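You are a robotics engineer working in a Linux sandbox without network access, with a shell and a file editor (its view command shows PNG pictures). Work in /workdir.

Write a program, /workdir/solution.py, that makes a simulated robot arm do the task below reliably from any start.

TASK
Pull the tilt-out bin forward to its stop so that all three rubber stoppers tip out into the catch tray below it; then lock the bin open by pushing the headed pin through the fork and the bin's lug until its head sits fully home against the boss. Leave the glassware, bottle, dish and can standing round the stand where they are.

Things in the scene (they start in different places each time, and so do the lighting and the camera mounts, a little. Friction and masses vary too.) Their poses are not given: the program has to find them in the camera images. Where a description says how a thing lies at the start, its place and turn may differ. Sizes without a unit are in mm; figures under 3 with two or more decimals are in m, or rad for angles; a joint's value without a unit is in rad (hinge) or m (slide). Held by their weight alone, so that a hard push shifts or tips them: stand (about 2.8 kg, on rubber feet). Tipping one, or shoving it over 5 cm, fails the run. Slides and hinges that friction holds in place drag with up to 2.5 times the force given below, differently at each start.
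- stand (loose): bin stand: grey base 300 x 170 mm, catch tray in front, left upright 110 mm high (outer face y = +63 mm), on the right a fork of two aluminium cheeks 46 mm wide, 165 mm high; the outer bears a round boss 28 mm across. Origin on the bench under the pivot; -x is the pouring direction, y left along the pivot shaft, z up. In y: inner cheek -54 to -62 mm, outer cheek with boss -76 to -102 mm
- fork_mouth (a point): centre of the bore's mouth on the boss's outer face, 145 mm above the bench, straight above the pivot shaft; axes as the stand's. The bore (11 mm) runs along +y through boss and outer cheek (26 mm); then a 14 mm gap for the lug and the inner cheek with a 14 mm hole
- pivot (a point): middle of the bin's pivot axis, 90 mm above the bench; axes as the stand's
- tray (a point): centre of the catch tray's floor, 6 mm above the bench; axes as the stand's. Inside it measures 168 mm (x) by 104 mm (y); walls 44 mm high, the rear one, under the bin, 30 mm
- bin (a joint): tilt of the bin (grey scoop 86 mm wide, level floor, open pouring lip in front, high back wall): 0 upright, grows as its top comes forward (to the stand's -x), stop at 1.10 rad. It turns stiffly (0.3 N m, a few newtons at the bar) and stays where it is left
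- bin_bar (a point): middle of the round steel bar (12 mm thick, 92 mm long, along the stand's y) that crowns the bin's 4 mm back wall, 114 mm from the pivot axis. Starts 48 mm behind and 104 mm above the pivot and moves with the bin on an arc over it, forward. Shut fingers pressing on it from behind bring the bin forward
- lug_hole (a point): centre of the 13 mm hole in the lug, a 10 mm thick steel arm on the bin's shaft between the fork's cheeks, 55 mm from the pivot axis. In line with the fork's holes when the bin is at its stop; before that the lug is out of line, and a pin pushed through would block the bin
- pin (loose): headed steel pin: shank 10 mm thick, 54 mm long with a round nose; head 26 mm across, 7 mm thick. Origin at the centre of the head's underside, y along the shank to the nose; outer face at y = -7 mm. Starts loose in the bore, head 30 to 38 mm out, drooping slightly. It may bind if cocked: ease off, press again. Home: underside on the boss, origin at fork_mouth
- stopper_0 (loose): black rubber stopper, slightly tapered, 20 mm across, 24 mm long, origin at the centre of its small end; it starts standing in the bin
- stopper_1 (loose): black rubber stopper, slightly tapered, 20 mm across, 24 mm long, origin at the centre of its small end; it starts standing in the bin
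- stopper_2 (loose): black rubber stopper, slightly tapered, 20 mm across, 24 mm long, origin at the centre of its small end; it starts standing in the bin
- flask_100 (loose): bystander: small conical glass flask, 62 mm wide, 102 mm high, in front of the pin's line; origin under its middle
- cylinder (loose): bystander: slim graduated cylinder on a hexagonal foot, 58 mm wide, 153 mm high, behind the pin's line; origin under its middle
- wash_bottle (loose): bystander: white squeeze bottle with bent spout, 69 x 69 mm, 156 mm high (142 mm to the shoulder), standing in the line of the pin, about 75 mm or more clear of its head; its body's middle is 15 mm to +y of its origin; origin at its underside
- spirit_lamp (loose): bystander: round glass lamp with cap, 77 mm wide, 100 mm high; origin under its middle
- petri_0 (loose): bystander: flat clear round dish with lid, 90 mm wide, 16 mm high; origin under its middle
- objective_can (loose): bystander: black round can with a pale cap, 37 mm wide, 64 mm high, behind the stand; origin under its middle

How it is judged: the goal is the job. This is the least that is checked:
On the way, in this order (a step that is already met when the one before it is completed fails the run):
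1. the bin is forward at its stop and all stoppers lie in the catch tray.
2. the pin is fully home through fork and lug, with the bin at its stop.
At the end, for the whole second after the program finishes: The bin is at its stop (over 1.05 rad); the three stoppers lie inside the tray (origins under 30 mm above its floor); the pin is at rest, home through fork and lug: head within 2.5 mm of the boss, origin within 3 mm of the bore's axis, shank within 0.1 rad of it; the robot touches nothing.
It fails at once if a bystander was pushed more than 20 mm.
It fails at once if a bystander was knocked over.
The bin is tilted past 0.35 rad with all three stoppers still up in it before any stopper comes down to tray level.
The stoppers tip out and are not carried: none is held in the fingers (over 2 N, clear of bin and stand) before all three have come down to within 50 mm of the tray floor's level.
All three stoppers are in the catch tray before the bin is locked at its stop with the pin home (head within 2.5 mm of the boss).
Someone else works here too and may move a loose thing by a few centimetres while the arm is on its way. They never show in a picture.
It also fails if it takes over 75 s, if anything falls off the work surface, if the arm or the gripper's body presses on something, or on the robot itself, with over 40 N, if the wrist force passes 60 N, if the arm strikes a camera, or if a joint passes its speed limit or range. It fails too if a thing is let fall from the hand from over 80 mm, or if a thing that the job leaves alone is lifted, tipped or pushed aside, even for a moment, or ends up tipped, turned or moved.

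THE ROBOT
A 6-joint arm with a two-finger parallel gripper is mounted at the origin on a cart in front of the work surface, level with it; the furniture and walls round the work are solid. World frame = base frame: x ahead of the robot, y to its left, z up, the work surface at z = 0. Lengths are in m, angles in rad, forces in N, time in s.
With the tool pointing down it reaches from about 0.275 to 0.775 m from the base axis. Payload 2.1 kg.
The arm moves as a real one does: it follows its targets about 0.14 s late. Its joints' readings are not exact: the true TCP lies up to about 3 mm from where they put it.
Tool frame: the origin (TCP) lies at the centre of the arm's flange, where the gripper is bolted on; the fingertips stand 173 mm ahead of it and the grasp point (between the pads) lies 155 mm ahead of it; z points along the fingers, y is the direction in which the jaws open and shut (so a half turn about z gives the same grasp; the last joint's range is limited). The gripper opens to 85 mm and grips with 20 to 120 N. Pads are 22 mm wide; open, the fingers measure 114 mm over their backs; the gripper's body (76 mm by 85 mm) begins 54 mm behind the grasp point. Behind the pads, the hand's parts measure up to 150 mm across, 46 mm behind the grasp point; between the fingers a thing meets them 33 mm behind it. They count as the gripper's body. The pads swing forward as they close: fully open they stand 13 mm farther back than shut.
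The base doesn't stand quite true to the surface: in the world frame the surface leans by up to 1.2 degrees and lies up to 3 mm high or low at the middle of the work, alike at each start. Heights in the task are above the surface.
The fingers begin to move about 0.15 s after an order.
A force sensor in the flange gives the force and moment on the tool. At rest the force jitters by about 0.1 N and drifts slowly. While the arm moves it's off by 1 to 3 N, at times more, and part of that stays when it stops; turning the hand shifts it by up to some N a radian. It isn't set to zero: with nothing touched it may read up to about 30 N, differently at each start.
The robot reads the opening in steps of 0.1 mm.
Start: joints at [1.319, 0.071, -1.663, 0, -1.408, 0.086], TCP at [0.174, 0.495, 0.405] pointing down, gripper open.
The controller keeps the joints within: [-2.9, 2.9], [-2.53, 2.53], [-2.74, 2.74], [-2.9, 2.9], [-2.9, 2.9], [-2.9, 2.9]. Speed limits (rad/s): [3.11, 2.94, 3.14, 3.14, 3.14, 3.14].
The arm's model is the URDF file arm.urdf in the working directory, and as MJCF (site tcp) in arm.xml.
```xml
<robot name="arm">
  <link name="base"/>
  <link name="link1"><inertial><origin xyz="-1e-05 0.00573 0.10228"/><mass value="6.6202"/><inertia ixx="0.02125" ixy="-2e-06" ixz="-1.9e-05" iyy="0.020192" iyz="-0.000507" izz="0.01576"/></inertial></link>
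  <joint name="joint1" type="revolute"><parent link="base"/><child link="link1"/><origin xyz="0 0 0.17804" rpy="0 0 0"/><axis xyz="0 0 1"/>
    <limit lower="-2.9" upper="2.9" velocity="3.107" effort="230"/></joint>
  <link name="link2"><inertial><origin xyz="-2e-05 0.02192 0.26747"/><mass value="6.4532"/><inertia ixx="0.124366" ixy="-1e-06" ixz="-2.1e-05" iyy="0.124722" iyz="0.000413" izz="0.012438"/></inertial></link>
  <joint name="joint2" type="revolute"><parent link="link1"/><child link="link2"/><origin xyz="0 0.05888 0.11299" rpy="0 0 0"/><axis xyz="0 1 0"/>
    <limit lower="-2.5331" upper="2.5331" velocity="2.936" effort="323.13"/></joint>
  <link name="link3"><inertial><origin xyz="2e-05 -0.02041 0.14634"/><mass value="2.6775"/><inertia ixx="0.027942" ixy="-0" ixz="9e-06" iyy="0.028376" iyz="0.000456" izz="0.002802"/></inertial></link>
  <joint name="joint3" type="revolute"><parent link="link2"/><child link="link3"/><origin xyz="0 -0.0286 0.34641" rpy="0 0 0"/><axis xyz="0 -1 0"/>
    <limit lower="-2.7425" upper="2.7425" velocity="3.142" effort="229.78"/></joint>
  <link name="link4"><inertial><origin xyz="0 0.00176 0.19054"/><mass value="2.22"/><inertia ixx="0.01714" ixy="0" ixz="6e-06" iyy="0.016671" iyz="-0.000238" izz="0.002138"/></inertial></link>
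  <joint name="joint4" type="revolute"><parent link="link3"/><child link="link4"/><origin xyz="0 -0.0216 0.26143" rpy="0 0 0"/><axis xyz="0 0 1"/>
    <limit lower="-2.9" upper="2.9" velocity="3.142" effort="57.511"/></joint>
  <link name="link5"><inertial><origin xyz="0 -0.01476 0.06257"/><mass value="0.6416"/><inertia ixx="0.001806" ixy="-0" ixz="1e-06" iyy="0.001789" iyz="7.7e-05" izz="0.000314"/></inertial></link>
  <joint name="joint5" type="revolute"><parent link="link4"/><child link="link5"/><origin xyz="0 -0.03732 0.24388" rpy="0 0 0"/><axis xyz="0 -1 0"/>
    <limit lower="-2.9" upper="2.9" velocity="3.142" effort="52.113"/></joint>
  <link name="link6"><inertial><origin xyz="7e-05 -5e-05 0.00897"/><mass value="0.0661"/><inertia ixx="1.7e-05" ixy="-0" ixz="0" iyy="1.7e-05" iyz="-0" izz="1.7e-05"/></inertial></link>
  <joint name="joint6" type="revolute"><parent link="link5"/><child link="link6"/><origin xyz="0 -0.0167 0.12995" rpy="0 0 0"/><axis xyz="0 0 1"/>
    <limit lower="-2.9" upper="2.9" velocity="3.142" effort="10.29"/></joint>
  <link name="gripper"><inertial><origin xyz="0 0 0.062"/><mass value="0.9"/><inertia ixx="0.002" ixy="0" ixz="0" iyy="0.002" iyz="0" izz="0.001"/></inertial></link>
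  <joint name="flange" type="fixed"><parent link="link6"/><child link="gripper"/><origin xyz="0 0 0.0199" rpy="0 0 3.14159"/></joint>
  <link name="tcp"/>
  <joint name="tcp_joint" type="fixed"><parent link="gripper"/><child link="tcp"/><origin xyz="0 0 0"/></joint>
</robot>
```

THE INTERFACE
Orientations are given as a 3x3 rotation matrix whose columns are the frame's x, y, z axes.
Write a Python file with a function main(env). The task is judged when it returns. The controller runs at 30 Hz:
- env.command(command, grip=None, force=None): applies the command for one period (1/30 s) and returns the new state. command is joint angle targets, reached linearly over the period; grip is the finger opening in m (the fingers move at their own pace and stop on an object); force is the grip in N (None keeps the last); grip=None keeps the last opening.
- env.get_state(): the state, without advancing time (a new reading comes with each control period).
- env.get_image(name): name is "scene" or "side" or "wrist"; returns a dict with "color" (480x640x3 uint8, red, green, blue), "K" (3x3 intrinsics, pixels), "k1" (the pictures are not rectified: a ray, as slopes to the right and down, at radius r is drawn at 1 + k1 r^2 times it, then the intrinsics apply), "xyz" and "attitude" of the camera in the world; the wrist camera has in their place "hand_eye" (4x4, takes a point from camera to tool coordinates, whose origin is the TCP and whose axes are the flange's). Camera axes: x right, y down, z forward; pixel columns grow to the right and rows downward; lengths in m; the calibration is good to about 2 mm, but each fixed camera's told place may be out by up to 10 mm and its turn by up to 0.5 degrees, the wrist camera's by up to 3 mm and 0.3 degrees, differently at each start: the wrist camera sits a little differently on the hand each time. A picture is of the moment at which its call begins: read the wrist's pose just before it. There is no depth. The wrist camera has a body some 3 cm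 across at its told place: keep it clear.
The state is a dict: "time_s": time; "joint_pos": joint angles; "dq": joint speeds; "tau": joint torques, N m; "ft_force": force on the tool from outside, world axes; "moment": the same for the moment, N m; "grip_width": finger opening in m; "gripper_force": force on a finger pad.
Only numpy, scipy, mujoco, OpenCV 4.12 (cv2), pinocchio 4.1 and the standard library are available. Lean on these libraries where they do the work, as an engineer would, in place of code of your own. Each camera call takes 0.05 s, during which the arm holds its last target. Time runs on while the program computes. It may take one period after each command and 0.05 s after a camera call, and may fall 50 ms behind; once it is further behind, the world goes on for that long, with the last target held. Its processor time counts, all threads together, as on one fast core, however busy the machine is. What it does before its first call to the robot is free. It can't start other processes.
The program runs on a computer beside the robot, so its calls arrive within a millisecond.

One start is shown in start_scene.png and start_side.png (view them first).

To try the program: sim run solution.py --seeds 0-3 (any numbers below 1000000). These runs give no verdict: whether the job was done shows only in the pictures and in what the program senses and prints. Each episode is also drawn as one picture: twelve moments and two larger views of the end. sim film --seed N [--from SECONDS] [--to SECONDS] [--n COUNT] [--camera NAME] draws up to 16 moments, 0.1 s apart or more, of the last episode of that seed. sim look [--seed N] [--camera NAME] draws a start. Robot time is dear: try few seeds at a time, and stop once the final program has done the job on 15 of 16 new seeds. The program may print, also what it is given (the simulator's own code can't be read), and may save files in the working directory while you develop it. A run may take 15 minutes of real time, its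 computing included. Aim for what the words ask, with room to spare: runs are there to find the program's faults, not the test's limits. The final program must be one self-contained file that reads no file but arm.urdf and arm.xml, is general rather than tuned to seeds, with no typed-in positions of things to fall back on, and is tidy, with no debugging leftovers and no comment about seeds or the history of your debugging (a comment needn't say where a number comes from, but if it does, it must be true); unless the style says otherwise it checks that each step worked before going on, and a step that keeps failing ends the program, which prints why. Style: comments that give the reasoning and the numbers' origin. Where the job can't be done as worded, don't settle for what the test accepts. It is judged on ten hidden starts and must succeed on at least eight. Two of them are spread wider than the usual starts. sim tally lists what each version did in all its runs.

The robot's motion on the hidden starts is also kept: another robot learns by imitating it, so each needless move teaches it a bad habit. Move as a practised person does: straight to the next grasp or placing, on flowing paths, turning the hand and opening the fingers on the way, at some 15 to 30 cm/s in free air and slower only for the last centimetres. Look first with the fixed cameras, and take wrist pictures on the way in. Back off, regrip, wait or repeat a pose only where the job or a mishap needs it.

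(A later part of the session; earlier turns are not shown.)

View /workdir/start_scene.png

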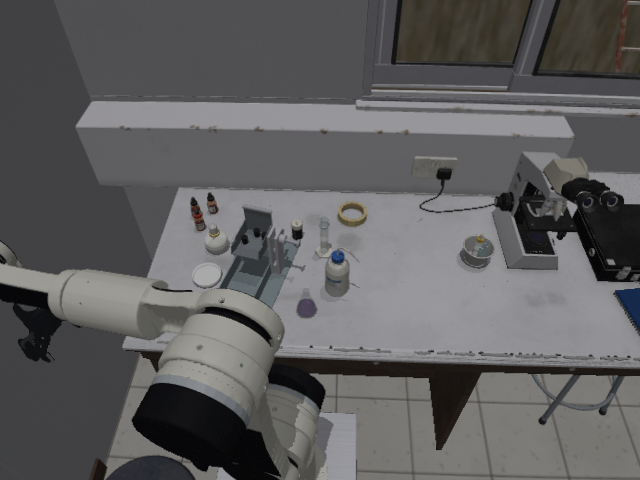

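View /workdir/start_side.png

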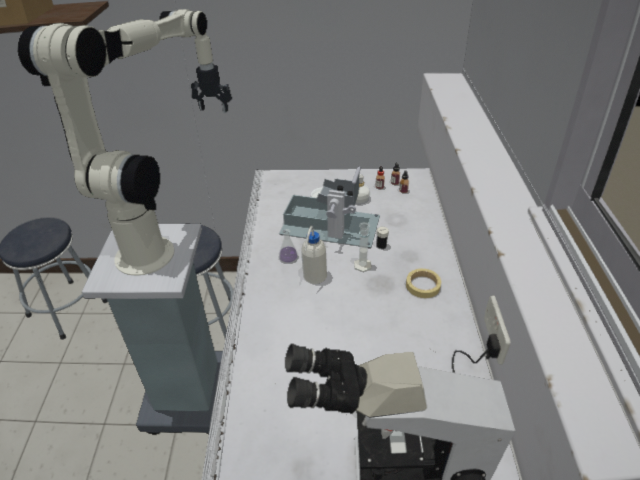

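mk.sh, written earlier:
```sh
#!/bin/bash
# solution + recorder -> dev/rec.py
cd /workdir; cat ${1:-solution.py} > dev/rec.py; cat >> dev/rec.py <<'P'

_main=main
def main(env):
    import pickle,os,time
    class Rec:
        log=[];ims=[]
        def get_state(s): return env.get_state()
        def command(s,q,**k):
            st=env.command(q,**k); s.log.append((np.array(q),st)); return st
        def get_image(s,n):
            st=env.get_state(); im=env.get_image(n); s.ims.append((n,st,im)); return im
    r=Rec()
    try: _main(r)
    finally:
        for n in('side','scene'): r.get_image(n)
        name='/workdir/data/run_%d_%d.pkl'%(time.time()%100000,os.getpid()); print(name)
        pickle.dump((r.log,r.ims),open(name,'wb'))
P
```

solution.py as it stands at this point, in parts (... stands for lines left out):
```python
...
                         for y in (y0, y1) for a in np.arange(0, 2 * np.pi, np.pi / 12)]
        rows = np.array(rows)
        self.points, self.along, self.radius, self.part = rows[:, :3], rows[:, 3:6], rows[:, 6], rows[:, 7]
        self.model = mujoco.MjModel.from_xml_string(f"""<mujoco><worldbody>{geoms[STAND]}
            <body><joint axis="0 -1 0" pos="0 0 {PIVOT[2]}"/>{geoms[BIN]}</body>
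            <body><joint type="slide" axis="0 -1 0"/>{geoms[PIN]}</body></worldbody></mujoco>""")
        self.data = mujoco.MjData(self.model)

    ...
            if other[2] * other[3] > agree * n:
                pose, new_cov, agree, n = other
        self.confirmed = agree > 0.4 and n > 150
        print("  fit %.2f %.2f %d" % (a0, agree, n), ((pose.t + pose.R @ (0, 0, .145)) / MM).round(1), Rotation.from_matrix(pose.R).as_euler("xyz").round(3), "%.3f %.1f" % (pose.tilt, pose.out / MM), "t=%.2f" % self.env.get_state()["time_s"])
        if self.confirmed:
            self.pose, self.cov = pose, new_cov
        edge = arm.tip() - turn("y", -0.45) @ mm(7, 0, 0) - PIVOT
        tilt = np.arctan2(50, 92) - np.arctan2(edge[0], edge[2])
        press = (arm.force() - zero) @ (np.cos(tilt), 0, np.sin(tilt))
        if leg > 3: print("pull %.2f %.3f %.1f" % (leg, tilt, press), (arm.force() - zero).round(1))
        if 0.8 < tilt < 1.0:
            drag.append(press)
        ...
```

```bash
cd /workdir; cat > solution.py <<'E'
"""Tip the tilt-out bin into its catch tray, then lock it open with the headed pin.

The stand's colour and the light vary, so it is found by its edges: a search in the two fixed
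cameras, then a model fit to wrist pictures taken on the move. Every path is laid out in the
stand's frame and so follows the stand if someone shifts it. Both steps are pushes with the
shut fingers, ended by the force sensor, with the hand facing the same way throughout.
"""
import itertools
from collections import deque
from dataclasses import dataclass, replace

import cv2
import mujoco
import numpy as np
from scipy.interpolate import PchipInterpolator
from scipy.ndimage import maximum_filter
from scipy.spatial.transform import Rotation

MM = 1e-3
DT = 1 / 30


def mm(*values):
    return np.array(values) * MM


def turn(axis, angle):
    return Rotation.from_euler(axis, angle).as_matrix()


class Failure(Exception):
    """The job cannot go on; the message says why."""


# ---------------------------------------------------------------- the stand's shape
# In the stand's frame, bin upright and pin home. The figures are the task's where it gives
# them; the rest were measured in wrist pictures, to a millimetre or two.

PIVOT = mm(0, 0, 90)
BAR = mm(48, 0, 104)                          # from the pivot
STOP = 1.10
STAND, BIN, PIN = range(3)
BOXES = [                                     # part, then x, y and z ranges in mm
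    (STAND, -180, 120, -100, 70, 2, 6),       # base plate
    (STAND, -177, -3, 52, 55, 6, 51),         # tray: left, right, front and rear walls
    (STAND, -177, -3, -55, -52, 6, 51),
    (STAND, -177, -174, -52, 52, 6, 51),
    (STAND, -6, -3, -52, 52, 6, 36),
    (STAND, -23, 23, 57, 63, 6, 110),         # left upright
    (STAND, -23, 23, -62, -54, 6, 165),       # inner cheek
    (STAND, -23, 23, -84, -76, 6, 165),       # outer cheek
    (BIN, 46, 50, -43, 43, 99, 190),          # back wall
    (BIN, -32, 46, 40, 43, 99, 145),          # side walls
    (BIN, -32, 46, -43, -40, 99, 145),
    (BIN, -30, 46, -40, 40, 99, 102),         # floor
]
LIP_FOLD, LIP_RISE = mm(-30, 0, 102), 0.35    # the lip's boxes are given from its fold, along its slope
LIP_BOXES = [(BIN, -40, 0, -40, 40, -3, 0), (BIN, -40, 0, 40, 43, -3, 26), (BIN, -40, 0, -43, -40, -3, 26)]
RODS = [                                      # cylinders along y: part, x, z, radius, y range in mm
    (STAND, 0, 145, 14, -102, -84),           # boss
    (BIN, 48, 194, 6, -40, 40),               # bar, without its round ends
    (PIN, 0, 145, 13, -109, -102),            # the pin's head
]


@dataclass
class Pose:
    """The stand in the world, the bin's tilt and the gap between the pin's head and the boss."""
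    R: np.ndarray
    t: np.ndarray
    tilt: float = 0.0
    gap: float = 34 * MM

    def moved(self, step):
        """After a small step: shift (3), turn (3) and tilt."""
        return replace(self, R=Rotation.from_rotvec(step[3:6]).as_matrix() @ self.R,
                       t=self.t + step[:3], tilt=self.tilt + step[6])


class Outline:
    """Sample points on the stand's edges, and a MuJoCo model to tell which of them are hidden."""

    def __init__(self):
        skin = 0.1 * MM                       # solids are this much smaller, so as not to hide their own edges
        geoms = ["", "", ""]
        rows = []                             # point, edge direction, offset to a rod's silhouette, part
        for boxes, pitch, origin in ((BOXES, 0, np.zeros(3)), (LIP_BOXES, LIP_RISE, LIP_FOLD)):
            R = turn("y", pitch)
            for part, *span in boxes:
                span = mm(*span).reshape(3, 2)
                geoms[part] += self._geom("box", np.ptp(span, axis=1) / 2 - skin, origin + R @ span.mean(axis=1),
                                          (0, np.degrees(pitch), 0))
                for axis in range(3):
                    for corner in itertools.product(*np.delete(span, axis, 0)):
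                        rows += [(*(origin + R @ np.insert(corner, axis, a)), *R[:, axis], 0, part)
                                 for a in self._spaced(*span[axis], 6 * MM)]
        for part, *size in RODS:
            x, z, r, y0, y1 = mm(*size)
            geoms[part] += self._geom("cylinder", (r - skin, (y1 - y0) / 2 - skin), (x, (y0 + y1) / 2, z), (90, 0, 0))
            rows += [(x, y, z, 0, 1, 0, side, part) for y in self._spaced(y0, y1, 2 * MM) for side in (-r, r)]
            if part != BIN:
                rows += [(x + r * np.cos(a), y, z + r * np.sin(a), -np.sin(a), 0, np.cos(a), 0, part)
                         for y in (y0, y1) for a in self._spaced(0, 2 * np.pi, 0.2)]
        rows = np.array(rows)
        self.points, self.along, self.offset, self.part = rows[:, :3], rows[:, 3:6], rows[:, 6], rows[:, 7]
        self.model = mujoco.MjModel.from_xml_string(f"""<mujoco><worldbody>{geoms[STAND]}
            <body><joint axis="0 -1 0" pos="0 0 {PIVOT[2]}"/>{geoms[BIN]}</body>
            <body><joint type="slide" axis="0 -1 0"/>{geoms[PIN]}</body></worldbody></mujoco>""")
        self.data = mujoco.MjData(self.model)

    @staticmethod
    def _geom(kind, *vectors):
        size, pos, euler = (" ".join(map(str, vector)) for vector in vectors)
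        return f'<geom type="{kind}" size="{size}" pos="{pos}" euler="{euler}"/>'

    @staticmethod
    def _spaced(a, b, step):
        count = int((b - a) / step)
        return a + (np.arange(count) + 0.5) * (b - a) / max(count, 1)

    def unhidden(self, points, eye, pose):
        """Which points can be seen from `eye` past the stand's own parts; all in the stand's frame."""
        self.data.qpos[:] = pose.tilt, pose.gap
        mujoco.mj_kinematics(self.model, self.data)
        rays = points - eye
        length = np.linalg.norm(rays, axis=1)
        hit = np.empty(len(rays))
        mujoco.mj_multiRay(self.model, self.data, eye, (rays / length[:, None]).ravel(), None, True, -1,
                           np.empty(len(rays), np.int32), hit, None, len(rays), 10.0)
        return (hit < 0) | (hit > length - 1 * MM)

    def edges(self, view, pose, parts=(STAND, BIN)):
        """World points, directions and parts of the unhidden edge samples."""
        eye = pose.R.T @ (view.eye - pose.t)
        wanted = np.isin(self.part, parts)
        points, along, part = self.points[wanted], self.along[wanted], self.part[wanted]
        swing = turn("y", -pose.tilt)
        points[part == BIN] = (points[part == BIN] - PIVOT) @ swing.T + PIVOT
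        along[part == BIN] = along[part == BIN] @ swing.T
        points[part == PIN, 1] -= pose.gap
        side = np.cross(points - eye, along)
        points += side * (self.offset[wanted] / np.linalg.norm(side, axis=1))[:, None]
        seen = self.unhidden(points, eye, pose)
        return points[seen] @ pose.R.T + pose.t, along[seen] @ pose.R.T, part[seen]


# ---------------------------------------------------------------- seeing

class View:
    """One picture and the place of its camera. A wrist picture needs the flange's pose."""

    def __init__(self, image, flange=None):
        self.K, self.k1 = image["K"].tolist(), float(image["k1"])
        self.on_wrist = flange is not None
        if self.on_wrist:
            (p, R), mount = flange, image["hand_eye"]
            self.eye, self.R = p + R @ mount[:3, 3], R @ mount[:3, :3]
        else:
            self.eye, self.R = image["xyz"], image["attitude"]
        # On a log scale an edge is as strong in shadow as in light; the 25 keeps dark noise down.
        grey = cv2.cvtColor(image["color"], cv2.COLOR_RGB2GRAY).astype(np.float32)
        self.shade = cv2.GaussianBlur(cv2.log(grey + 25), (0, 0), 0.8)

    def pixels(self, x, y, z):
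        """Column and row of points given in the camera's axes."""
        z = np.maximum(z, 0.01)
        x, y = x / z, y / z
        gain = 1 + self.k1 * np.minimum(x * x + y * y, 1.5)
        return x * gain * self.K[0][0] + self.K[0][2], y * gain * self.K[1][1] + self.K[1][2]

    def project(self, points):
        return np.stack(self.pixels(*((points - self.eye) @ self.R).T), axis=-1)

    def normals(self, points, along):
        """Unit normals of edges in the picture, and the pixels that 1 mm of each edge takes up."""
        run = self.project(points + along * MM) - self.project(points)
        length = np.linalg.norm(run, axis=1) + 1e-9
        return run[:, ::-1] * (1, -1) / length[:, None], length

    def shows(self, uv):
        """Inside the picture and, for the wrist camera, above the outline of the shut fingers."""
        u, v = uv.T
        bottom = np.interp(u, (0, 130, 195, 295, 305, 370, 540), (410, 365, 298, 298, 360, 375, 473))
        return (u > 6) & (u < 633) & (v > 6) & (v < (bottom if self.on_wrist else 473))

    def sample(self, uv):
        return cv2.remap(self.shade, uv.astype(np.float32), None, cv2.INTER_LINEAR, borderMode=cv2.BORDER_REPLICATE)

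    def edge_maps(self, shrink):
        """Edge strength for 8 directions of the normal, less its local mean so that clutter scores nothing."""
        shade = cv2.resize(self.shade, None, fx=1 / shrink, fy=1 / shrink, interpolation=cv2.INTER_AREA)
        gx, gy = (cv2.Sobel(shade, -1, *order, scale=1 / 8) for order in ((1, 0), (0, 1)))
        slopes = [np.abs(cv2.addWeighted(gx, np.cos(a), gy, np.sin(a), 0)) for a in np.arange(8) * np.pi / 8]
        maps = []
        for k in range(8):
            edge = np.maximum(slopes[k] - 1.5 * slopes[k - 4], 0)
            edge = cv2.dilate(edge / (edge + 0.02), np.ones((2, 2)))
            maps.append(edge - cv2.blur(edge, (15, 15)))
        return np.array(maps)

    def nearest_edges(self, uv, normal, reach):
        """Distance along each normal to the likeliest edge within `reach` pixels, and its strength, 0 to 1."""
        steps = np.arange(-reach - 2, reach + 3.0)
        line = uv[:, None] + steps[:, None] * normal[:, None]
        beside = 1.5 * normal[:, None, ::-1] * (1, -1)
        profile = (self.sample(line - beside) + self.sample(line) + self.sample(line + beside)) / 3
        slope = np.abs(profile[:, 2:] - profile[:, :-2]) / 2
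        steps, before, here, after = steps[2:-2], slope[:, :-2], slope[:, 1:-1], slope[:, 2:]
        strength = here ** 2 / (here ** 2 + 0.015 ** 2) * ((here >= before) & (here > after))
        best = np.argmax(strength * np.sqrt(np.minimum(here, 0.1)) * np.exp(-(steps / reach) ** 2), axis=1)
        pick = np.arange(len(uv)), best
        a, b, c = before[pick], here[pick], after[pick]
        return steps[best] + np.clip(0.5 * (a - c) / np.minimum(a - 2 * b + c, -1e-6), -0.5, 0.5), strength[pick]


class Grid:
    """Trial poses round a given one: shifts over the bench and turns about the vertical."""

    def __init__(self, pose, half_x, half_y, step, half_yaw, yaw_step):
        self.pose, self.step = pose, step
        self.yaws, self.xs, self.ys = (np.arange(-round(half / d), round(half / d) + 1) * d
                                       for half, d in ((half_yaw, yaw_step), (half_x, step), (half_y, step)))

    def scores(self, outline, view, count=80):
        """Mean edge strength under `count` samples of the outline, for every trial pose."""
        pose = self.pose
        pixels_per_step = self.step * view.K[0][0] / np.linalg.norm(pose.t + PIVOT - view.eye)
        shrink = max(1, int(pixels_per_step / 2))
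        maps = view.edge_maps(shrink)
        bins, height, width = maps.shape
        shifts = np.stack(np.meshgrid(self.xs, self.ys, [0], indexing="ij"), axis=-1).reshape(-1, 3)
        shifts = (shifts @ view.R).astype(np.float32).T[:, None]
        points, along, _ = outline.edges(view, pose)
        shown = view.shows(view.project(points))
        if shown.sum() > count:
            points, along = points[shown], along[shown]
        length = np.cumsum(view.normals(points, along)[1])     # samples evenly spread as the picture shows them
        pick = np.searchsorted(length, (np.arange(count) + 0.5) / count * length[-1])
        scores = []
        for yaw in self.yaws:
            R = turn("z", yaw)
            turned = (points[pick] - pose.t) @ R.T + pose.t
            nx, ny = view.normals(turned, along[pick] @ R.T)[0].T
            direction = np.round(np.arctan2(ny, nx) * bins / np.pi).astype(np.int32) % bins
            u, v = view.pixels(*(((turned - view.eye) @ view.R).astype(np.float32).T[..., None] + shifts))
            u = np.clip((u + 0.5) / shrink, 0, width - 1).astype(np.int32)
            v = np.clip((v + 0.5) / shrink, 0, height - 1).astype(np.int32)
            scores.append(maps.take((direction[:, None] * height + v) * width + u).mean(axis=0))
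        return np.reshape(scores, (len(self.yaws), len(self.xs), len(self.ys)))

    def best(self, scores):
        k, i, j = np.unravel_index(scores.argmax(), scores.shape)
        return self.pose.moved(np.array([self.xs[i], self.ys[j], 0, 0, 0, self.yaws[k], 0]))


def doubt(xy=0.0, z=0.0, lean=0.0, yaw=0.0, tilt=0.0):
    """Covariance of a pose from standard deviations."""
    return np.diag(np.square([xy, xy, z, lean, lean, yaw, tilt]))


@dataclass
class Fit:
    pose: Pose
    cov: np.ndarray
    shown: int = 0                            # edge samples in the picture
    matched: float = 0.0                      # those of them that lie on an edge

    @property
    def share(self):
        return self.matched / max(self.shown, 1)


def fit(outline, view, pose, cov):
    """Pull the outline on to the picture's edges by robust Gauss-Newton steps, with `pose` as the prior."""
    prior = np.linalg.inv(cov)
    total = np.zeros(7)
    for reach in (8, 6, 4, 3, 2, 2):
        points, along, part = outline.edges(view, pose)
        uv = view.project(points)
        shown = view.shows(uv)
        if shown.sum() < 100:
            return Fit(pose, cov)
        points, along, part, uv = points[shown], along[shown], part[shown], uv[shown]
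        normal, _ = view.normals(points, along)
        gain = np.stack([np.sum(normal * (view.project(points + e * MM) - uv), axis=1) for e in np.eye(3)], axis=1) / MM
        about_pivot = np.cross(points - pose.t - pose.R @ PIVOT, gain) @ -pose.R[:, 1]
        J = np.c_[gain, np.cross(points - pose.t, gain), about_pivot * (part == BIN)]
        offset, strength = view.nearest_edges(uv, normal, reach)
        step = np.zeros(7)
        for _ in range(4):
            # Each sample counts as good to 2 pixels, since its neighbours share its error.
            weight = strength / (1 + ((offset - J @ step) / (0.4 * reach)) ** 2) / 2 ** 2
            information = prior + J.T @ (J * weight[:, None])
            step = np.linalg.solve(information, J.T @ (weight * offset) - prior @ total)
        total += step
        pose = pose.moved(step)
    return Fit(pose, np.linalg.inv(information), len(uv), strength @ (np.abs(offset - J @ step) < 1.2))


class Tracker:
    """Keeps the estimate of the stand, and a plan view of what lies in its tray."""

    CELL = 2 * MM

    def __init__(self, env):
        self.env, self.outline = env, Outline()
        self.pose, self.cov = Pose(np.eye(3), np.zeros(3)), None
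        self.confirmed = False                # the last wrist picture agreed with the estimate
        # The tray's inside at the height of a lying stopper's axis: 6 mm floor + 10 mm.
        cells = np.mgrid[-173:-6:2, -51:52:2, 16:17][..., 0] * MM
        self.tray_cells = cells.reshape(3, -1).T
        self.tray_dark = np.zeros(cells.shape[1:], np.uint8)

    def locate(self):
        """Search the bench within the arm's reach in both fixed cameras."""
        views = [View(self.env.get_image(name)) for name in ("scene", "side")]
        middle = replace(self.pose, R=np.eye(3), t=np.array([0.58, 0.03, 0]))
        bench = Grid(middle, 0.2, 0.35, 10 * MM, 0.63, 0.09)
        # The told camera poses put the two views up to 3 cm apart, so their peaks are widened to meet.
        scores = sum(maximum_filter(bench.scores(self.outline, view), (1, 3, 3)) for view in views)
        near = Grid(bench.best(scores), 24 * MM, 24 * MM, 3 * MM, 0.08, 0.04)
        poses = [near.best(near.scores(self.outline, view)) for view in views]
        print("locate", scores.max().round(2), [f.t.round(3) for f in poses])  #DBG
        self.pose = replace(self.pose, R=Rotation.from_matrix([pose.R for pose in poses]).mean().as_matrix(),
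                            t=np.mean([pose.t for pose in poses], axis=0))
        self.cov, self.confirmed = doubt(15 * MM, 6 * MM, 0.012, 0.04, 0.01), False

    def update(self, view):
        """Refit to a wrist picture; if the estimate no longer matches it, search round it."""
        cov = self.cov + doubt(1.5 * MM, 1 * MM, 0.002, 0.004, 0.003)      # the arm's error changes as it moves
        best = fit(self.outline, view, self.pose, cov)
        a0 = best.share  #DBG
        if best.share < 0.45 or not self.confirmed:
            near = Grid(self.pose, 65 * MM, 65 * MM, 5 * MM, 0.25, 0.05)
            other = fit(self.outline, view, near.best(near.scores(self.outline, view)), cov + doubt(10 * MM, yaw=0.04))
            best = max(best, other, key=lambda result: result.matched)
        self.confirmed = best.share > 0.4     # true fits match 0.5 to 0.7 of the samples, false ones about 0.2
        print("  fit %.2f %.2f %d" % (a0, best.share, best.shown), ((best.pose.t + best.pose.R @ (0, 0, .145)) / MM).round(1), Rotation.from_matrix(best.pose.R).as_euler("xyz").round(3), "%.3f" % best.pose.tilt, "t=%.2f" % self.env.get_state()["time_s"])  #DBG
        if self.confirmed:
            self.pose, self.cov = best.pose, best.cov
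            if self.pose.tilt > STOP - 0.1:
                self._map_tray(view)

    def expect_tilt(self, tilt):
        self.pose, self.cov = replace(self.pose, tilt=tilt), self.cov + doubt(tilt=0.05)

    def _map_tray(self, view):
        """No one picture shows the whole tray past the bin, so each renews the cells that it does show."""
        pose = self.pose
        uv = view.project(self.tray_cells @ pose.R.T + pose.t)
        seen = view.shows(uv) & self.outline.unhidden(self.tray_cells, pose.R.T @ (view.eye - pose.t), pose)
        if seen.sum() > 500:
            grey = np.exp(view.sample(uv[None, seen])[0]) - 25
            self.tray_dark.ravel()[seen] = grey < 0.45 * np.median(grey)

    def stoppers_in_tray(self):
        _, _, stats, _ = cv2.connectedComponentsWithStats(cv2.morphologyEx(self.tray_dark, cv2.MORPH_OPEN, np.ones((3, 3))))
        areas = stats[1:, cv2.CC_STAT_AREA] * (self.CELL / MM) ** 2
        print("areas", areas)  #DBG
        return int(np.sum(np.floor(areas / 450 + 0.7)))

    def pin_gap(self, view):
        """Slide the head's outline along the bore's axis and return the gap at which it fits best."""
        gaps = np.arange(-1, 40, 0.5) * MM
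        points, along, _ = self.outline.edges(view, replace(self.pose, gap=10 * MM), (PIN,))
        scores = []
        for gap in gaps:
            shifted = points - (gap - 10 * MM) * self.pose.R[:, 1]
            uv, (normal, _) = view.project(shifted), view.normals(shifted, along)
            slope = np.abs(np.diff(view.sample(np.array([uv - normal, uv + normal])), axis=0)[0]) / 2
            scores.append(np.mean(slope / (slope + 0.02) * view.shows(uv)))
        print("gap", gaps[np.argmax(scores)] / MM, np.round(scores[::2], 2))  #DBG
        self.pose = replace(self.pose, gap=gaps[np.argmax(scores)])
        return self.pose.gap


# ---------------------------------------------------------------- moving

TIP_AHEAD = 173 * MM
# Fingers down, jaws along the stand's x, camera on its +y side. From there the camera sees the
# tray past the end of the bar and, later, the pin's head between the boss and the fingers.
HAND_DOWN = np.array([[0, 1, 0], [1, 0, 0], [0, 0, -1.0]])
UPRIGHT = np.zeros(3)


def leaning(angle):
    """The hand's top leaning towards the tray, as a rotation vector from HAND_DOWN."""
    return np.array([0, -angle, 0])


class Path:
    """A smooth, timed curve through waypoints (fingertip, hand's turn, top speed on the leg that ends there)."""

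    ACCELERATION = 0.7                        # m/s^2, along and across the path

    def __init__(self, waypoints):
        poses = np.array([np.r_[tip, hand] for tip, hand, _ in waypoints])
        speeds = np.array([speed for _, _, speed in waypoints])
        metric = np.array([1, 1, 1, 0.15, 0.15, 0.15])         # a radian of turn counts as 15 cm
        self.knots = np.r_[0, np.cumsum(np.linalg.norm(np.diff(poses, axis=0) * metric, axis=1) + 1e-6)]
        self.curve = PchipInterpolator(self.knots, poses)      # never overshoots a waypoint
        self.s = np.linspace(0, self.knots[-1], int(self.knots[-1] / (0.5 * MM)) + 3)
        d1, d2 = self.curve(self.s, 1) * metric, self.curve(self.s, 2) * metric
        stretch = np.maximum(np.linalg.norm(d1, axis=1), 1e-3)
        bend = np.linalg.norm(np.cross(d1[:, :3], d2[:, :3]), axis=1) / stretch ** 3
        ds = (stretch[1:] + stretch[:-1]) / 2 * self.s[1]
        leg_speed = speeds[np.searchsorted(self.knots, self.s).clip(1, len(speeds) - 1)]
        v2 = np.minimum(leg_speed ** 2, self.ACCELERATION / (bend + 1e-6))
        v2[[0, -1]] = 0
        # The square of the speed may change by at most 2 a ds, both forwards and backwards.
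        room = 2 * self.ACCELERATION * np.r_[0, np.cumsum(ds)]
        v2 = np.minimum(np.minimum.accumulate(v2 - room) + room, np.minimum.accumulate((v2 + room)[::-1])[::-1] - room)
        v = np.sqrt(np.maximum(v2, 0))
        self.times = np.r_[0, np.cumsum(2 * ds / (v[1:] + v[:-1]))]

    def at(self, time):
        """Fingertip, hand's turn and progress (2.5 is half-way from the second waypoint after the start to the third)."""
        s = np.interp(time, self.times, self.s)
        pose = self.curve(s)
        return pose[:3], pose[3:], np.interp(s, self.knots, np.arange(len(self.knots)))


class Arm:
    """Moves the fingertips along paths given in the stand's frame."""

    def __init__(self, env, tracker):
        self.env, self.tracker = env, tracker
        self.model = mujoco.MjModel.from_xml_path("arm.xml")
        self.data = mujoco.MjData(self.model)
        self.state = env.get_state()
        self.target = np.array(self.state["joint_pos"])
        self.forces = deque([self.state["ft_force"]], maxlen=10)
        self.frames = None                    # the stand's pose after one and two stages of smoothing
        self.give = np.zeros(3)               # added to the path, for yielding to a force
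        self.last_picture = -np.inf

    def _flange(self, q):
        self.data.qpos[:] = q
        mujoco.mj_kinematics(self.model, self.data)
        return self.data.site_xpos[0].copy(), self.data.site_xmat[0].reshape(3, 3).copy()

    def _joints_for(self, p, R):
        q, J = self.target.copy(), np.zeros((6, 6))
        for _ in range(4):
            at, attitude = self._flange(q)
            error = np.r_[p - at, Rotation.from_matrix(R @ attitude.T).as_rotvec()]
            mujoco.mj_comPos(self.model, self.data)
            mujoco.mj_jacSite(self.model, self.data, J[:3], J[3:], 0)
            q += np.linalg.solve(J.T @ J + 1e-5 * np.eye(6), J.T @ error)
        if np.linalg.norm(error) > 2 * MM or np.any(np.abs(q) > self.model.jnt_range[:, 1] - 0.02):
            raise Failure("the stand is out of the arm's reach")
        step = q - self.target
        return self.target + step / max(1, np.abs(step).max() / (2.0 * DT))    # 2 rad/s; the lowest limit is 2.94

    def _estimate(self):
        return np.r_[self.tracker.pose.t, Rotation.from_matrix(self.tracker.pose.R).as_rotvec()]

    def _frame(self):
        return Rotation.from_rotvec(self.frames[1, 3:]).as_matrix(), self.frames[1, :3]

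    def _in_stand(self, q):
        (p, attitude), pose = self._flange(q), self.tracker.pose
        return (pose.R.T @ (p + TIP_AHEAD * attitude[:, 2] - pose.t),
                Rotation.from_matrix(pose.R.T @ attitude @ HAND_DOWN.T).as_rotvec())

    def _send(self):
        self.state = self.env.command(self.target, grip=0.0, force=60)
        self.forces.append(self.state["ft_force"])

    def measured(self):
        """Fingertip and hand's turn in the stand's frame, by the joints' readings."""
        return self._in_stand(self.state["joint_pos"])

    def commanded(self):
        return self._in_stand(self.target)

    def force(self, count=1):
        """Mean of the last readings, in the stand's axes, with the sensor's offset still in it."""
        return self.tracker.pose.R.T @ np.mean(list(self.forces)[-count:], axis=0)

    def behind(self):
        """How far the path's frame still is from the newest estimate of the stand."""
        return np.linalg.norm((self._estimate() - self.frames[1])[:3])

    def wait(self, seconds):
        for _ in range(round(seconds / DT)):
            self._send()

    def look(self):
        self.state = self.env.get_state()
        self.last_picture = self.state["time_s"]
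        view = View(self.env.get_image("wrist"), self._flange(self.state["joint_pos"]))
        self.tracker.update(view)
        return view

    def follow(self, waypoints, watch=(0, 0)):
        """Run through the waypoints, yielding the progress each period; take pictures while it is within `watch`."""
        path = Path([(*self.commanded(), 0), *waypoints])
        self.frames, self.give = np.array([self._estimate()] * 2), np.zeros(3)
        time = 0.0
        while time < path.times[-1]:
            # A new estimate is blended in over some 0.3 s; after a big jump the path waits for that.
            self.frames[0] += 0.3 * (self._estimate() - self.frames[0])
            self.frames[1] += 0.3 * (self.frames[0] - self.frames[1])
            time += DT / (1 + (self.behind() / (25 * MM)) ** 4)
            due = watch[0] < path.at(time)[2] < watch[1] and self.state["time_s"] > self.last_picture + 0.24
            # A picture holds the target for 50 ms; leading by half of that keeps the arm's speed even.
            tip, hand, progress = path.at(time + 0.025 * due)
            R, t = self._frame()
            attitude = R @ Rotation.from_rotvec(hand).as_matrix() @ HAND_DOWN
            self.target = self._joints_for(t + R @ (tip + self.give) - TIP_AHEAD * attitude[:, 2], attitude)
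            self._send()
            if due:
                self.look()
                time += 0.05
            yield progress

    def move(self, waypoints, watch=(0, 0)):
        for _ in self.follow(waypoints, watch):
            pass


# ---------------------------------------------------------------- the job

# Fingertip from the bar's centre, in the leaning hand's axes: the bar (radius 6) bears on a
# finger's back (16 off the axis, by touch) 10 above the tip; 10 to the right, for a better view.
BEHIND_BAR = mm(22, -10, -10)
POURING_LEAN = 0.45       # keeps the fingertip off the back wall and brings the camera over the tray


def at_bar(tilt, lean):
    return PIVOT + turn("y", -tilt) @ BAR + turn("y", -lean) @ BEHIND_BAR


def tilt_at(tip, hand):
    """The bin's tilt if its bar is against the fingers."""
    bar = tip - turn("y", hand[1]) @ BEHIND_BAR - PIVOT
    return np.arctan2(BAR[0], BAR[2]) - np.arctan2(bar[0], bar[2])


def pull_bin(arm, tracker):
    """Come down behind the bar and bring it along its arc until the stop is felt. True if it was."""
    start = tracker.pose.tilt
    far = np.linalg.norm((tracker.pose.t + tracker.pose.R @ mm(80, 0, 0))[:2])
    first_lean = np.clip((far - 0.70) / 0.3, 0, POURING_LEAN)  # an upright hand reaches only 0.775 m

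    def lean(tilt):
        return np.interp(tilt, (0, 1.0), (first_lean, POURING_LEAN))

    hand = leaning(lean(start))
    entry = at_bar(start - 0.06, lean(start))
    way = [(mm(-90, 60, 240), hand, 0.30), (entry + mm(-40, 5, 50), hand, 0.25),
           (entry + mm(7, 0, 26), hand, 0.18), (entry + mm(6, 0, 2), hand, 0.12), (entry, hand, 0.05)]
    way += [(at_bar(tilt, lean(tilt)), leaning(lean(tilt)), 0.05 if tilt < start + 0.1 else 0.10)
            for tilt in np.arange(start + 0.05, 1.0, 0.15)]
    way += [(at_bar(tilt, POURING_LEAN), leaning(POURING_LEAN), speed)
            for tilt, speed in ((1.04, 0.07), (STOP, 0.015), (1.2, 0.015))]
    drag = []
    for progress in arm.follow(way, watch=(0.8, 3.5)):
        if progress < 3.5:
            zero = arm.force(5)
            continue
        force, tilt = arm.force() - zero, tilt_at(*arm.measured())
        push = force @ (np.cos(tilt), 0, np.sin(tilt))
        print("pull %.2f %.3f %.1f" % (progress, tilt, push), force.round(1))  #DBG
        if tilt < 1.0:
            drag.append(push)
        elif push > np.median(drag[-8:]) + 8:
            break
    tracker.expect_tilt(STOP)
    arm.look()


def push_pin(arm, tracker):
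    tip, hand = arm.commanded()
    way = [(tip + mm(6, -2, 13), hand, 0.15), (mm(-25, -105, 200), hand / 4, 0.25),
           (mm(0, -167, 175), UPRIGHT, 0.2), (mm(0, -167, 142), UPRIGHT, 0.15), (mm(0, -163, 135), UPRIGHT, 0.06),
           (mm(0, -157, 135), UPRIGHT, 0.03), (mm(0, -146, 138), UPRIGHT, 0.03),
           (mm(0, -127, 138), UPRIGHT, 0.03), (mm(0, -114, 138), UPRIGHT, 0.008)]
    for progress in arm.follow(way, watch=(0.9, 3.3)):
        if progress < 5.3:
            zero = arm.force(4)
            if progress < 1.2: print("off %.2f" % progress, (arm.measured()[0] / MM).round(1), arm.force().round(1))  #DBG
            continue
        force = arm.force() - zero
        arm.give += (force - np.clip(force, -0.7, 0.7)) * mm(2, 0, 2) * DT
        print("push %.2f" % progress, np.round(arm.measured()[0] / MM, 1).tolist(), force.round(1), (arm.give / MM).round(1))  #DBG
        if -force[1] > 6:
            break
    tracker.stoppers_in_tray()
    tracker.pin_gap(arm.look())
    tip, hand = arm.commanded()
    for progress in arm.follow([(tip + mm(0, -8, 4), UPRIGHT, 0.1), (tip + mm(0, -12, 60), UPRIGHT, 0.2)]):
        if progress < 1.2: print("back %.2f" % progress, np.round(arm.measured()[0] / MM, 1).tolist(), (arm.force() - zero).round(1))  #DBG
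    tracker.pin_gap(arm.look())


def main(env):
    cv2.setNumThreads(1)
    tracker = Tracker(env)
    arm = Arm(env, tracker)
    try:
        tracker.locate()
        pull_bin(arm, tracker)
        push_pin(arm, tracker)
    except Failure as failure:
        print("Stopped:", failure)
E
dev/mk.sh; sim run dev/rec.py --seeds 1
```

```text
seed 1: ran (12.48 s, 0.23 s of it while the program computed)
  peaks (forces smoothed over 0.04 s; joint_speed as a share of its limit): {'wrist_N': 18.14, 'joint_speed': 0.37}
  printed:
    locate 0.46 [array([0.62 , 0.202, 0.   ]), array([0.629, 0.181, 0.   ])]
      fit 0.18 0.55 504 [622.  200.1 135.3] [-0.012  0.025  0.307] -0.003 t=1.88
      fit 0.61 0.61 621 [623.1 200.3 135.5] [-0.011  0.027  0.305] -0.004 t=2.17
      fit 0.62 0.62 670 [624.  200.5 135.4] [-0.011  0.028  0.304] -0.002 t=2.45
      fit 0.56 0.56 650 [623.9 200.3 135.1] [-0.012  0.025  0.308] 0.001 t=2.73
      fit 0.62 0.62 534 [623.6 200.6 136. ] [-0.012  0.022  0.308] 0.004 t=3.02
    pull 3.58 -0.021 0.2 [0.2 0.5 0.3]
    pull 3.71 -0.032 0.5 [ 0.5  0.8 -0. ]
    pull 3.82 -0.042 0.1 [0.1 0.7 0.5]
    pull 3.92 -0.053 -0.7 [-0.7  0.7  0.2]
    pull 4.00 -0.062 -1.6 [-1.6 -0.2 -0. ]
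    pull 4.22 -0.070 -0.7 [-0.7 -0.3 -0.3]
    pull 4.45 -0.077 0.3 [0.4 0.5 0.9]
    pull 4.67 -0.082 -0.4 [-0.3  0.9  0.7]
    pull 4.89 -0.085 0.4 [0.4 0.5 0.1]
    pull 5.08 -0.085 -0.8 [-0.8  0.7  0.1]
    pull 5.22 -0.080 0.4 [ 0.3  0.8 -0.4]
    pull 5.35 -0.071 -0.3 [-0.3  0.4 -0.9]
    pull 5.47 -0.060 0.4 [ 0.3  0.2 -0.9]
    pull 5.59 -0.047 -0.1 [-0.1  0.4 -1.1]
    pull 5.71 -0.033 -0.2 [-0.3  0.4 -0.9]
    pull 5.84 -0.019 -0.1 [-0.1  0.3 -0.3]
    pull 5.96 -0.005 1.0 [ 1.   0.3 -0.3]
    pull 6.08 0.008 2.9 [ 2.9  0.5 -2.2]
    pull 6.22 0.020 3.6 [ 3.6 -0.2 -2.4]
    pull 6.39 0.034 3.3 [ 3.4  0.2 -2.1]
    pull 6.57 0.048 3.8 [ 3.8 -0.1 -0. ]
    pull 6.74 0.064 4.4 [4.3 1.  1.5]
    pull 6.92 0.082 4.5 [4.4 0.2 1.8]
    pull 7.09 0.105 5.0 [4.7 0.9 3. ]
    pull 7.27 0.131 4.2 [4.  0.4 1.8]
    pull 7.45 0.159 4.0 [3.9 0.6 1.3]
    pull 7.63 0.188 2.9 [ 2.9 -0.4  0.2]
    pull 7.80 0.216 3.1 [ 3.2 -0.9  0.1]
    pull 7.98 0.243 3.5 [ 3.4 -0.7  0.9]
    pull 8.16 0.269 2.2 [ 2.3 -0.7 -0.3]
    pull 8.34 0.296 2.3 [ 2.5 -1.2 -0.2]
    pull 8.52 0.322 2.2 [ 2.3 -1.5  0.1]
    pull 8.70 0.348 3.0 [ 2.9 -0.4  0.8]
    pull 8.88 0.374 3.4 [ 3.2 -1.3  1.2]
    pull 9.05 0.400 3.4 [ 2.7 -1.   2.4]
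    pull 9.23 0.426 3.6 [ 2.7 -0.5  2.7]
    pull 9.41 0.452 3.6 [ 2.6 -1.6  2.9]
    pull 9.59 0.479 3.1 [ 1.8 -1.2  3.4]
    pull 9.77 0.505 3.7 [ 2.1 -0.9  3.9]
    pull 9.95 0.531 4.6 [ 2.7 -1.2  4.4]
    pull 10.13 0.557 5.3 [ 2.9 -1.5  5.2]
    pull 10.32 0.583 4.7 [ 1.7 -2.1  5.8]
    pull 10.50 0.609 4.6 [ 1.7 -1.7  5.6]
    pull 10.68 0.635 5.0 [ 1.6 -2.9  6.1]
    pull 10.86 0.662 4.6 [ 1.2 -2.4  5.9]
    pull 11.04 0.687 5.1 [ 0.7 -2.4  7.1]
    pull 11.22 0.713 6.1 [ 0.6 -1.9  8.7]
    pull 11.40 0.739 5.4 [-0.5 -2.5  8.6]
    pull 11.58 0.765 5.9 [-1.  -2.   9.6]
    pull 11.76 0.791 6.1 [-0.6 -1.7  9.2]
    pull 11.93 0.818 5.9 [-1.5 -1.9  9.4]
    pull 12.12 0.845 2.1 [-1.5 -0.1  4.1]
    pull 12.34 0.874 4.0 [-2.5 -1.9  7.3]
    pull 12.56 0.901 4.5 [-2.9 -2.2  8.1]
    pull 12.78 0.924 5.0 [-2.4 -2.1  8.1]
    pull 12.94 0.946 4.1 [-2.7 -1.6  7. ]
    pull 13.05 0.966 4.4 [-2.5 -0.7  7. ]
    pull 13.12 0.985 4.6 [-1.9 -1.3  6.7]
    pull 13.19 1.001 4.6 [-2.  -1.3  6.8]
    pull 13.27 1.014 4.7 [-2.3 -1.   6.9]
    pull 13.34 1.022 4.3 [-1.9 -0.3  6.2]
    pull 13.41 1.029 3.7 [-2.   0.2  5.6]
    pull 13.49 1.035 4.0 [-2.1  0.2  5.8]
    pull 13.56 1.042 4.7 [-2.   0.3  6.6]
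    pull 13.63 1.050 3.9 [-1.8 -0.1  5.5]
    pull 13.70 1.058 3.5 [-1.6  0.2  5. ]
    pull 13.77 1.066 3.6 [-1.2  0.2  4.8]
    pull 13.85 1.073 3.5 [-1.4  0.2  4.7]
    pull 13.92 1.079 3.5 [-1.2  0.8  4.6]
    pull 13.99 1.084 4.1 [-1.3  0.3  5.3]
    pull 14.04 1.088 4.0 [-1.1  0.4  5. ]
    pull 14.08 1.092 3.8 [-1.2  0.8  4.9]
    pull 14.13 1.096 3.5 [-1.2  1.   4.6]
    pull 14.17 1.101 3.1 [-1.1  0.7  4. ]
    pull 14.21 1.105 3.3 [-1.1  0.8  4.2]
    pull 14.26 1.107 6.0 [0.5 1.  6.5]
    pull 14.30 1.107 6.7 [1.9 1.2 6.5]
    pull 14.35 1.108 7.5 [3.5 0.7 6.7]
    pull 14.39 1.109 8.3 [4.7 0.7 6.9]
    pull 14.43 1.110 9.5 [6.  0.7 7.6]
    pull 14.48 1.111 10.3 [7.2 0.7 8. ]
    pull 14.52 1.111 11.2 [8.3 0.4 8.4]
    pull 14.56 1.112 12.1 [9.5 0.8 8.7]
    pull 14.61 1.113 13.2 [10.5  0.4  9.5]
      fit 0.55 0.55 492 [624.3 199.4 135.4] [-0.011  0.023  0.305] 1.109 t=6.03
    off 0.03 [-48.4  -8.6 180.4] [15.7 -5.5  7. ]
    off 0.10 [-48.5  -8.6 180.5] [16.6 -5.4  6.5]
    off 0.21 [-48.5  -8.6 180.5] [14.1 -5.4  5.4]
    off 0.36 [-48.7  -8.7 180.5] [14.9 -5.4  5.1]
    off 0.55 [-48.9  -8.7 180.6] [14.  -4.2  0.3]
    off 0.74 [-49.5  -8.8 181. ] [ 9.4 -4.4 -2.4]
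      fit 0.55 0.55 493 [623.2 198.9 135.6] [-0.011  0.024  0.304] 1.110 t=6.32
    off 1.01 [-48.7  -8.7 181.7] [ 2.9 -4.8 -1.6]
    off 1.08 [-47.6  -9.5 185.7] [-1.  -5.5 -2.8]
    off 1.13 [-46.5 -10.  187.4] [-0.9 -4.8 -2.6]
    off 1.19 [-45.6 -10.8 188.9] [-0.6 -4.6 -2. ]
      fit 0.55 0.55 476 [623.2 199.1 136.3] [-0.008  0.025  0.305] 1.109 t=6.60
      fit 0.71 0.71 319 [623.3 199.9 137.4] [-0.009  0.025  0.305] 1.109 t=6.88
      fit 0.65 0.65 383 [623.3 200.2 138.1] [-0.011  0.023  0.31 ] 1.106 t=7.17
      fit 0.70 0.70 295 [623.7 200.2 138.8] [-0.014  0.023  0.308] 1.106 t=7.45
    push 5.40 [-0.4, -164.5, 136.9] [ 0.   1.1 -1. ] [ 0.  0. -0.]
    push 5.55 [-0.4, -163.5, 136.0] [ 0.4  0.4 -0.9] [ 0.  0. -0.]
    push 5.71 [-0.3, -162.5, 135.4] [-0.3  0.1 -0.5] [ 0.  0. -0.]
    push 5.86 [-0.3, -161.4, 134.9] [ 1.   0.1 -0.4] [ 0.  0. -0.]
    push 6.01 [-0.2, -160.4, 134.6] [ 0.3  0.  -0.2] [ 0.  0. -0.]
    push 6.10 [-0.1, -159.4, 134.5] [ 0.4  0.6 -0.1] [ 0.  0. -0.]
    push 6.19 [-0.1, -158.4, 134.6] [ 0.3  1.  -1. ] [ 0.   0.  -0.1]
    push 6.28 [-0.0, -157.4, 134.7] [ 0.3  0.4 -0.4] [ 0.   0.  -0.1]
    push 6.36 [0.0, -156.4, 134.8] [ 0.4  0.4 -0.5] [ 0.   0.  -0.1]
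    push 6.45 [0.0, -155.5, 135.1] [ 0.6 -0.8 -0.5] [ 0.   0.  -0.1]
    push 6.53 [0.1, -154.6, 135.4] [ 0.8 -0.6 -0.9] [ 0.   0.  -0.1]
    push 6.62 [0.2, -153.8, 135.7] [ 0.7  0.1 -1.4] [ 0.   0.  -0.1]
    push 6.70 [0.3, -152.9, 136.1] [-0.1 -0.2 -0.9] [ 0.   0.  -0.1]
    push 6.79 [0.4, -152.0, 136.4] [-0.   0.1 -0.6] [ 0.   0.  -0.1]
    push 6.88 [0.4, -151.1, 136.8] [-0.2 -0.4 -0.9] [ 0.   0.  -0.1]
    push 6.97 [0.4, -150.2, 137.1] [ 0.1 -0.  -1. ] [ 0.   0.  -0.2]
    push 7.03 [0.3, -149.2, 137.4] [ 0.2 -0.  -0.4] [ 0.   0.  -0.2]
    push 7.09 [0.3, -148.2, 137.6] [ 0.5  0.  -0.5] [ 0.   0.  -0.2]
    push 7.14 [0.3, -147.2, 137.8] [ 0.9  0.1 -1.4] [ 0.   0.  -0.2]
    push 7.19 [0.2, -146.3, 137.8] [ 0.7  0.2 -1.4] [ 0.   0.  -0.3]
    push 7.25 [0.2, -145.2, 137.9] [-0.1  0.3 -0.7] [ 0.   0.  -0.3]
    push 7.30 [0.1, -144.3, 137.8] [ 0.4  0.4 -0.7] [ 0.   0.  -0.3]
    push 7.35 [0.0, -143.3, 137.8] [ 0.5  0.2 -0.9] [ 0.   0.  -0.3]
    push 7.41 [-0.0, -142.3, 137.8] [ 0.5  0.1 -0.8] [ 0.   0.  -0.3]
    push 7.46 [-0.1, -141.3, 137.8] [ 0.3 -0.2 -0.4] [ 0.   0.  -0.3]
    push 7.51 [-0.2, -140.3, 137.8] [ 0.5 -0.3 -0.6] [ 0.   0.  -0.3]
    push 7.56 [-0.2, -139.3, 137.8] [ 0.2 -0.3 -0.7] [ 0.   0.  -0.3]
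    push 7.61 [-0.2, -138.3, 137.8] [ 0.8 -0.4 -0.3] [ 0.   0.  -0.3]
    push 7.67 [-0.1, -137.3, 137.8] [ 0.7 -0.1 -0.7] [ 0.   0.  -0.3]
    push 7.72 [-0.1, -136.3, 137.8] [ 0.2 -0.6 -0.3] [ 0.   0.  -0.3]
    push 7.77 [-0.1, -135.2, 137.8] [ 0.5 -0.4 -0.4] [ 0.   0.  -0.3]
    push 7.82 [-0.1, -134.2, 137.7] [ 0.1 -0.3 -0.5] [ 0.   0.  -0.3]
    push 7.88 [-0.1, -133.2, 137.7] [-0.3  0.4 -0.8] [ 0.   0.  -0.3]
    push 7.93 [-0.1, -132.2, 137.7] [ 0.2  0.1 -1. ] [ 0.   0.  -0.3]
    push 7.98 [-0.0, -131.1, 137.7] [ 0.3  0.1 -0.8] [ 0.   0.  -0.3]
    push 8.01 [-0.0, -130.1, 137.7] [ 0.3 -0.2 -1.2] [ 0.   0.  -0.4]
    push 8.03 [-0.0, -129.1, 137.7] [ 0.9 -0.1 -1. ] [ 0.1  0.  -0.4]
    push 8.05 [-0.0, -128.2, 137.7] [ 0.6 -0.2 -0.8] [ 0.1  0.  -0.4]
    push 8.07 [0.0, -127.5, 137.7] [ 0.3  0.  -0.6] [ 0.1  0.  -0.4]
    push 8.09 [0.0, -127.0, 137.7] [ 0.7 -0.  -0.3] [ 0.1  0.  -0.4]
    push 8.11 [0.0, -126.6, 137.7] [ 0.7 -0.1 -0.4] [ 0.1  0.  -0.4]
    push 8.13 [0.1, -126.3, 137.7] [ 0.6 -0.1 -0.3] [ 0.1  0.  -0.4]
    push 8.15 [0.1, -126.0, 137.7] [ 0.9  0.1 -0.5] [ 0.1  0.  -0.4]
    push 8.17 [0.0, -125.8, 137.6] [ 0.7  0.3 -0.6] [ 0.1  0.  -0.4]
    push 8.19 [0.0, -125.6, 137.6] [ 0.4  0.3 -0.8] [ 0.1  0.  -0.4]
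    push 8.21 [0.0, -125.4, 137.6] [ 0.3 -0.1 -0.6] [ 0.1  0.  -0.4]
    push 8.23 [0.0, -125.1, 137.6] [-0.1  0.1 -0.5] [ 0.1  0.  -0.4]
    push 8.25 [0.0, -124.9, 137.6] [ 0.4  0.3 -0.7] [ 0.1  0.  -0.4]
    push 8.27 [0.0, -124.6, 137.6] [ 0.3  0.1 -0.5] [ 0.1  0.  -0.4]
    push 8.29 [0.1, -124.3, 137.6] [ 0.5  0.2 -0.6] [ 0.1  0.  -0.4]
    push 8.32 [0.1, -124.0, 137.6] [ 0.4  0.1 -0.4] [ 0.1  0.  -0.4]
    push 8.34 [0.1, -123.7, 137.6] [ 0.8  0.2 -0.6] [ 0.1  0.  -0.4]
    push 8.36 [0.1, -123.4, 137.6] [ 0.3  0.3 -0.4] [ 0.1  0.  -0.4]
    push 8.38 [0.1, -123.2, 137.6] [ 0.4  0.3 -0.3] [ 0.1  0.  -0.4]
    push 8.40 [0.1, -122.9, 137.6] [ 0.6 -0.2 -0.6] [ 0.1  0.  -0.4]
    push 8.42 [0.1, -122.6, 137.6] [ 0.5  0.  -0.6] [ 0.1  0.  -0.4]
    push 8.44 [0.1, -122.3, 137.6] [ 0.7 -0.1 -0.4] [ 0.1  0.  -0.4]
    push 8.46 [0.1, -122.1, 137.6] [ 0.5  0.1 -0.1] [ 0.1  0.  -0.4]
    push 8.48 [0.1, -121.8, 137.6] [ 0.5 -0.1 -0.4] [ 0.1  0.  -0.4]
    push 8.50 [0.1, -121.5, 137.6] [ 0.5  0.1 -0.3] [ 0.1  0.  -0.4]
    push 8.52 [0.1, -121.3, 137.6] [ 0.1  0.1 -0.3] [ 0.1  0.  -0.4]
    push 8.54 [0.1, -121.0, 137.6] [ 0.3  0.  -0.5] [ 0.1  0.  -0.4]
    push 8.56 [0.1, -120.7, 137.6] [ 0.   0.  -0.8] [ 0.1  0.  -0.4]
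    push 8.58 [0.1, -120.4, 137.6] [ 0.1  0.2 -0.8] [ 0.1  0.  -0.4]
    push 8.60 [0.1, -120.2, 137.6] [ 0.5  0.4 -0.8] [ 0.1  0.  -0.4]
    push 8.62 [0.1, -119.9, 137.6] [ 0.4  0.4 -1. ] [ 0.1  0.  -0.4]
    push 8.64 [0.1, -119.6, 137.6] [ 0.6 -0.2  0.1] [ 0.1  0.  -0.4]
    push 8.66 [0.1, -119.4, 137.7] [ 0.8 -2.3  0.8] [ 0.1  0.  -0.4]
    push 8.68 [0.2, -119.3, 137.7] [ 0.4 -3.6  1.1] [ 0.1  0.  -0.4]
    push 8.70 [0.2, -119.2, 137.8] [ 0.4 -4.3  1.9] [ 0.1  0.  -0.3]
    push 8.73 [0.2, -119.1, 137.9] [ 0.5 -4.6  2.2] [ 0.1  0.  -0.2]
    push 8.75 [0.2, -119.0, 138.0] [ 0.7 -5.9  2.1] [ 0.1  0.  -0.1]
    push 8.77 [0.2, -118.9, 138.1] [ 0.4 -6.8  2.5] [0.1 0.  0. ]
    areas [216. 144. 428.  48.]
      fit 0.66 0.66 407 [623.3 199.8 138.6] [-0.013  0.023  0.309] 1.105 t=10.30
    gap -1.0 [0.21 0.14 0.13 0.1  0.04 0.03 0.02 0.02 0.   0.   0.   0.   0.   0.
     0.   0.   0.   0.   0.   0.   0.   0.   0.   0.   0.   0.   0.   0.
     0.   0.   0.   0.   0.   0.   0.   0.   0.   0.   0.   0.   0.  ]
    back 0.05 [0.7, -118.6, 138.7] [ 0.5 -8.6  1.2]
    back 0.15 [0.7, -118.5, 138.7] [ 0.6 -8.8  0.8]
    back 0.33 [0.6, -118.6, 138.8] [ 0.9 -8.4  0.8]
    back 0.58 [0.6, -118.6, 138.7] [ 1.2 -6.2  1.3]
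    back 0.81 [0.6, -118.8, 138.8] [ 0.9 -1.4 -0.5]
    back 1.00 [0.4, -119.0, 139.0] [ 0.7  0.9 -1.3]
    back 1.05 [0.2, -119.9, 139.7] [ 0.5  0.6 -1.7]
    back 1.11 [0.3, -121.3, 140.7] [ 0.5  0.8 -1.8]
    back 1.18 [0.4, -122.6, 141.8] [ 1.4  0.3 -1.3]
      fit 0.65 0.65 439 [623.2 200.2 138.8] [-0.013  0.022  0.311] 1.105 t=11.08
    gap -0.5 [0.62 0.51 0.36 0.34 0.31 0.33 0.37 0.45 0.39 0.14 0.13 0.11 0.13 0.14
     0.18 0.15 0.11 0.07 0.07 0.07 0.06 0.06 0.06 0.07 0.07 0.07 0.05 0.05
     0.05 0.04 0.05 0.05 0.05 0.03 0.03 0.03 0.02 0.02 0.02 0.01 0.01]
    /workdir/data/run_18516_1627.pkl
seed 1 drawn, picture: /workdir/pics/film_22_1.png
1 run
```

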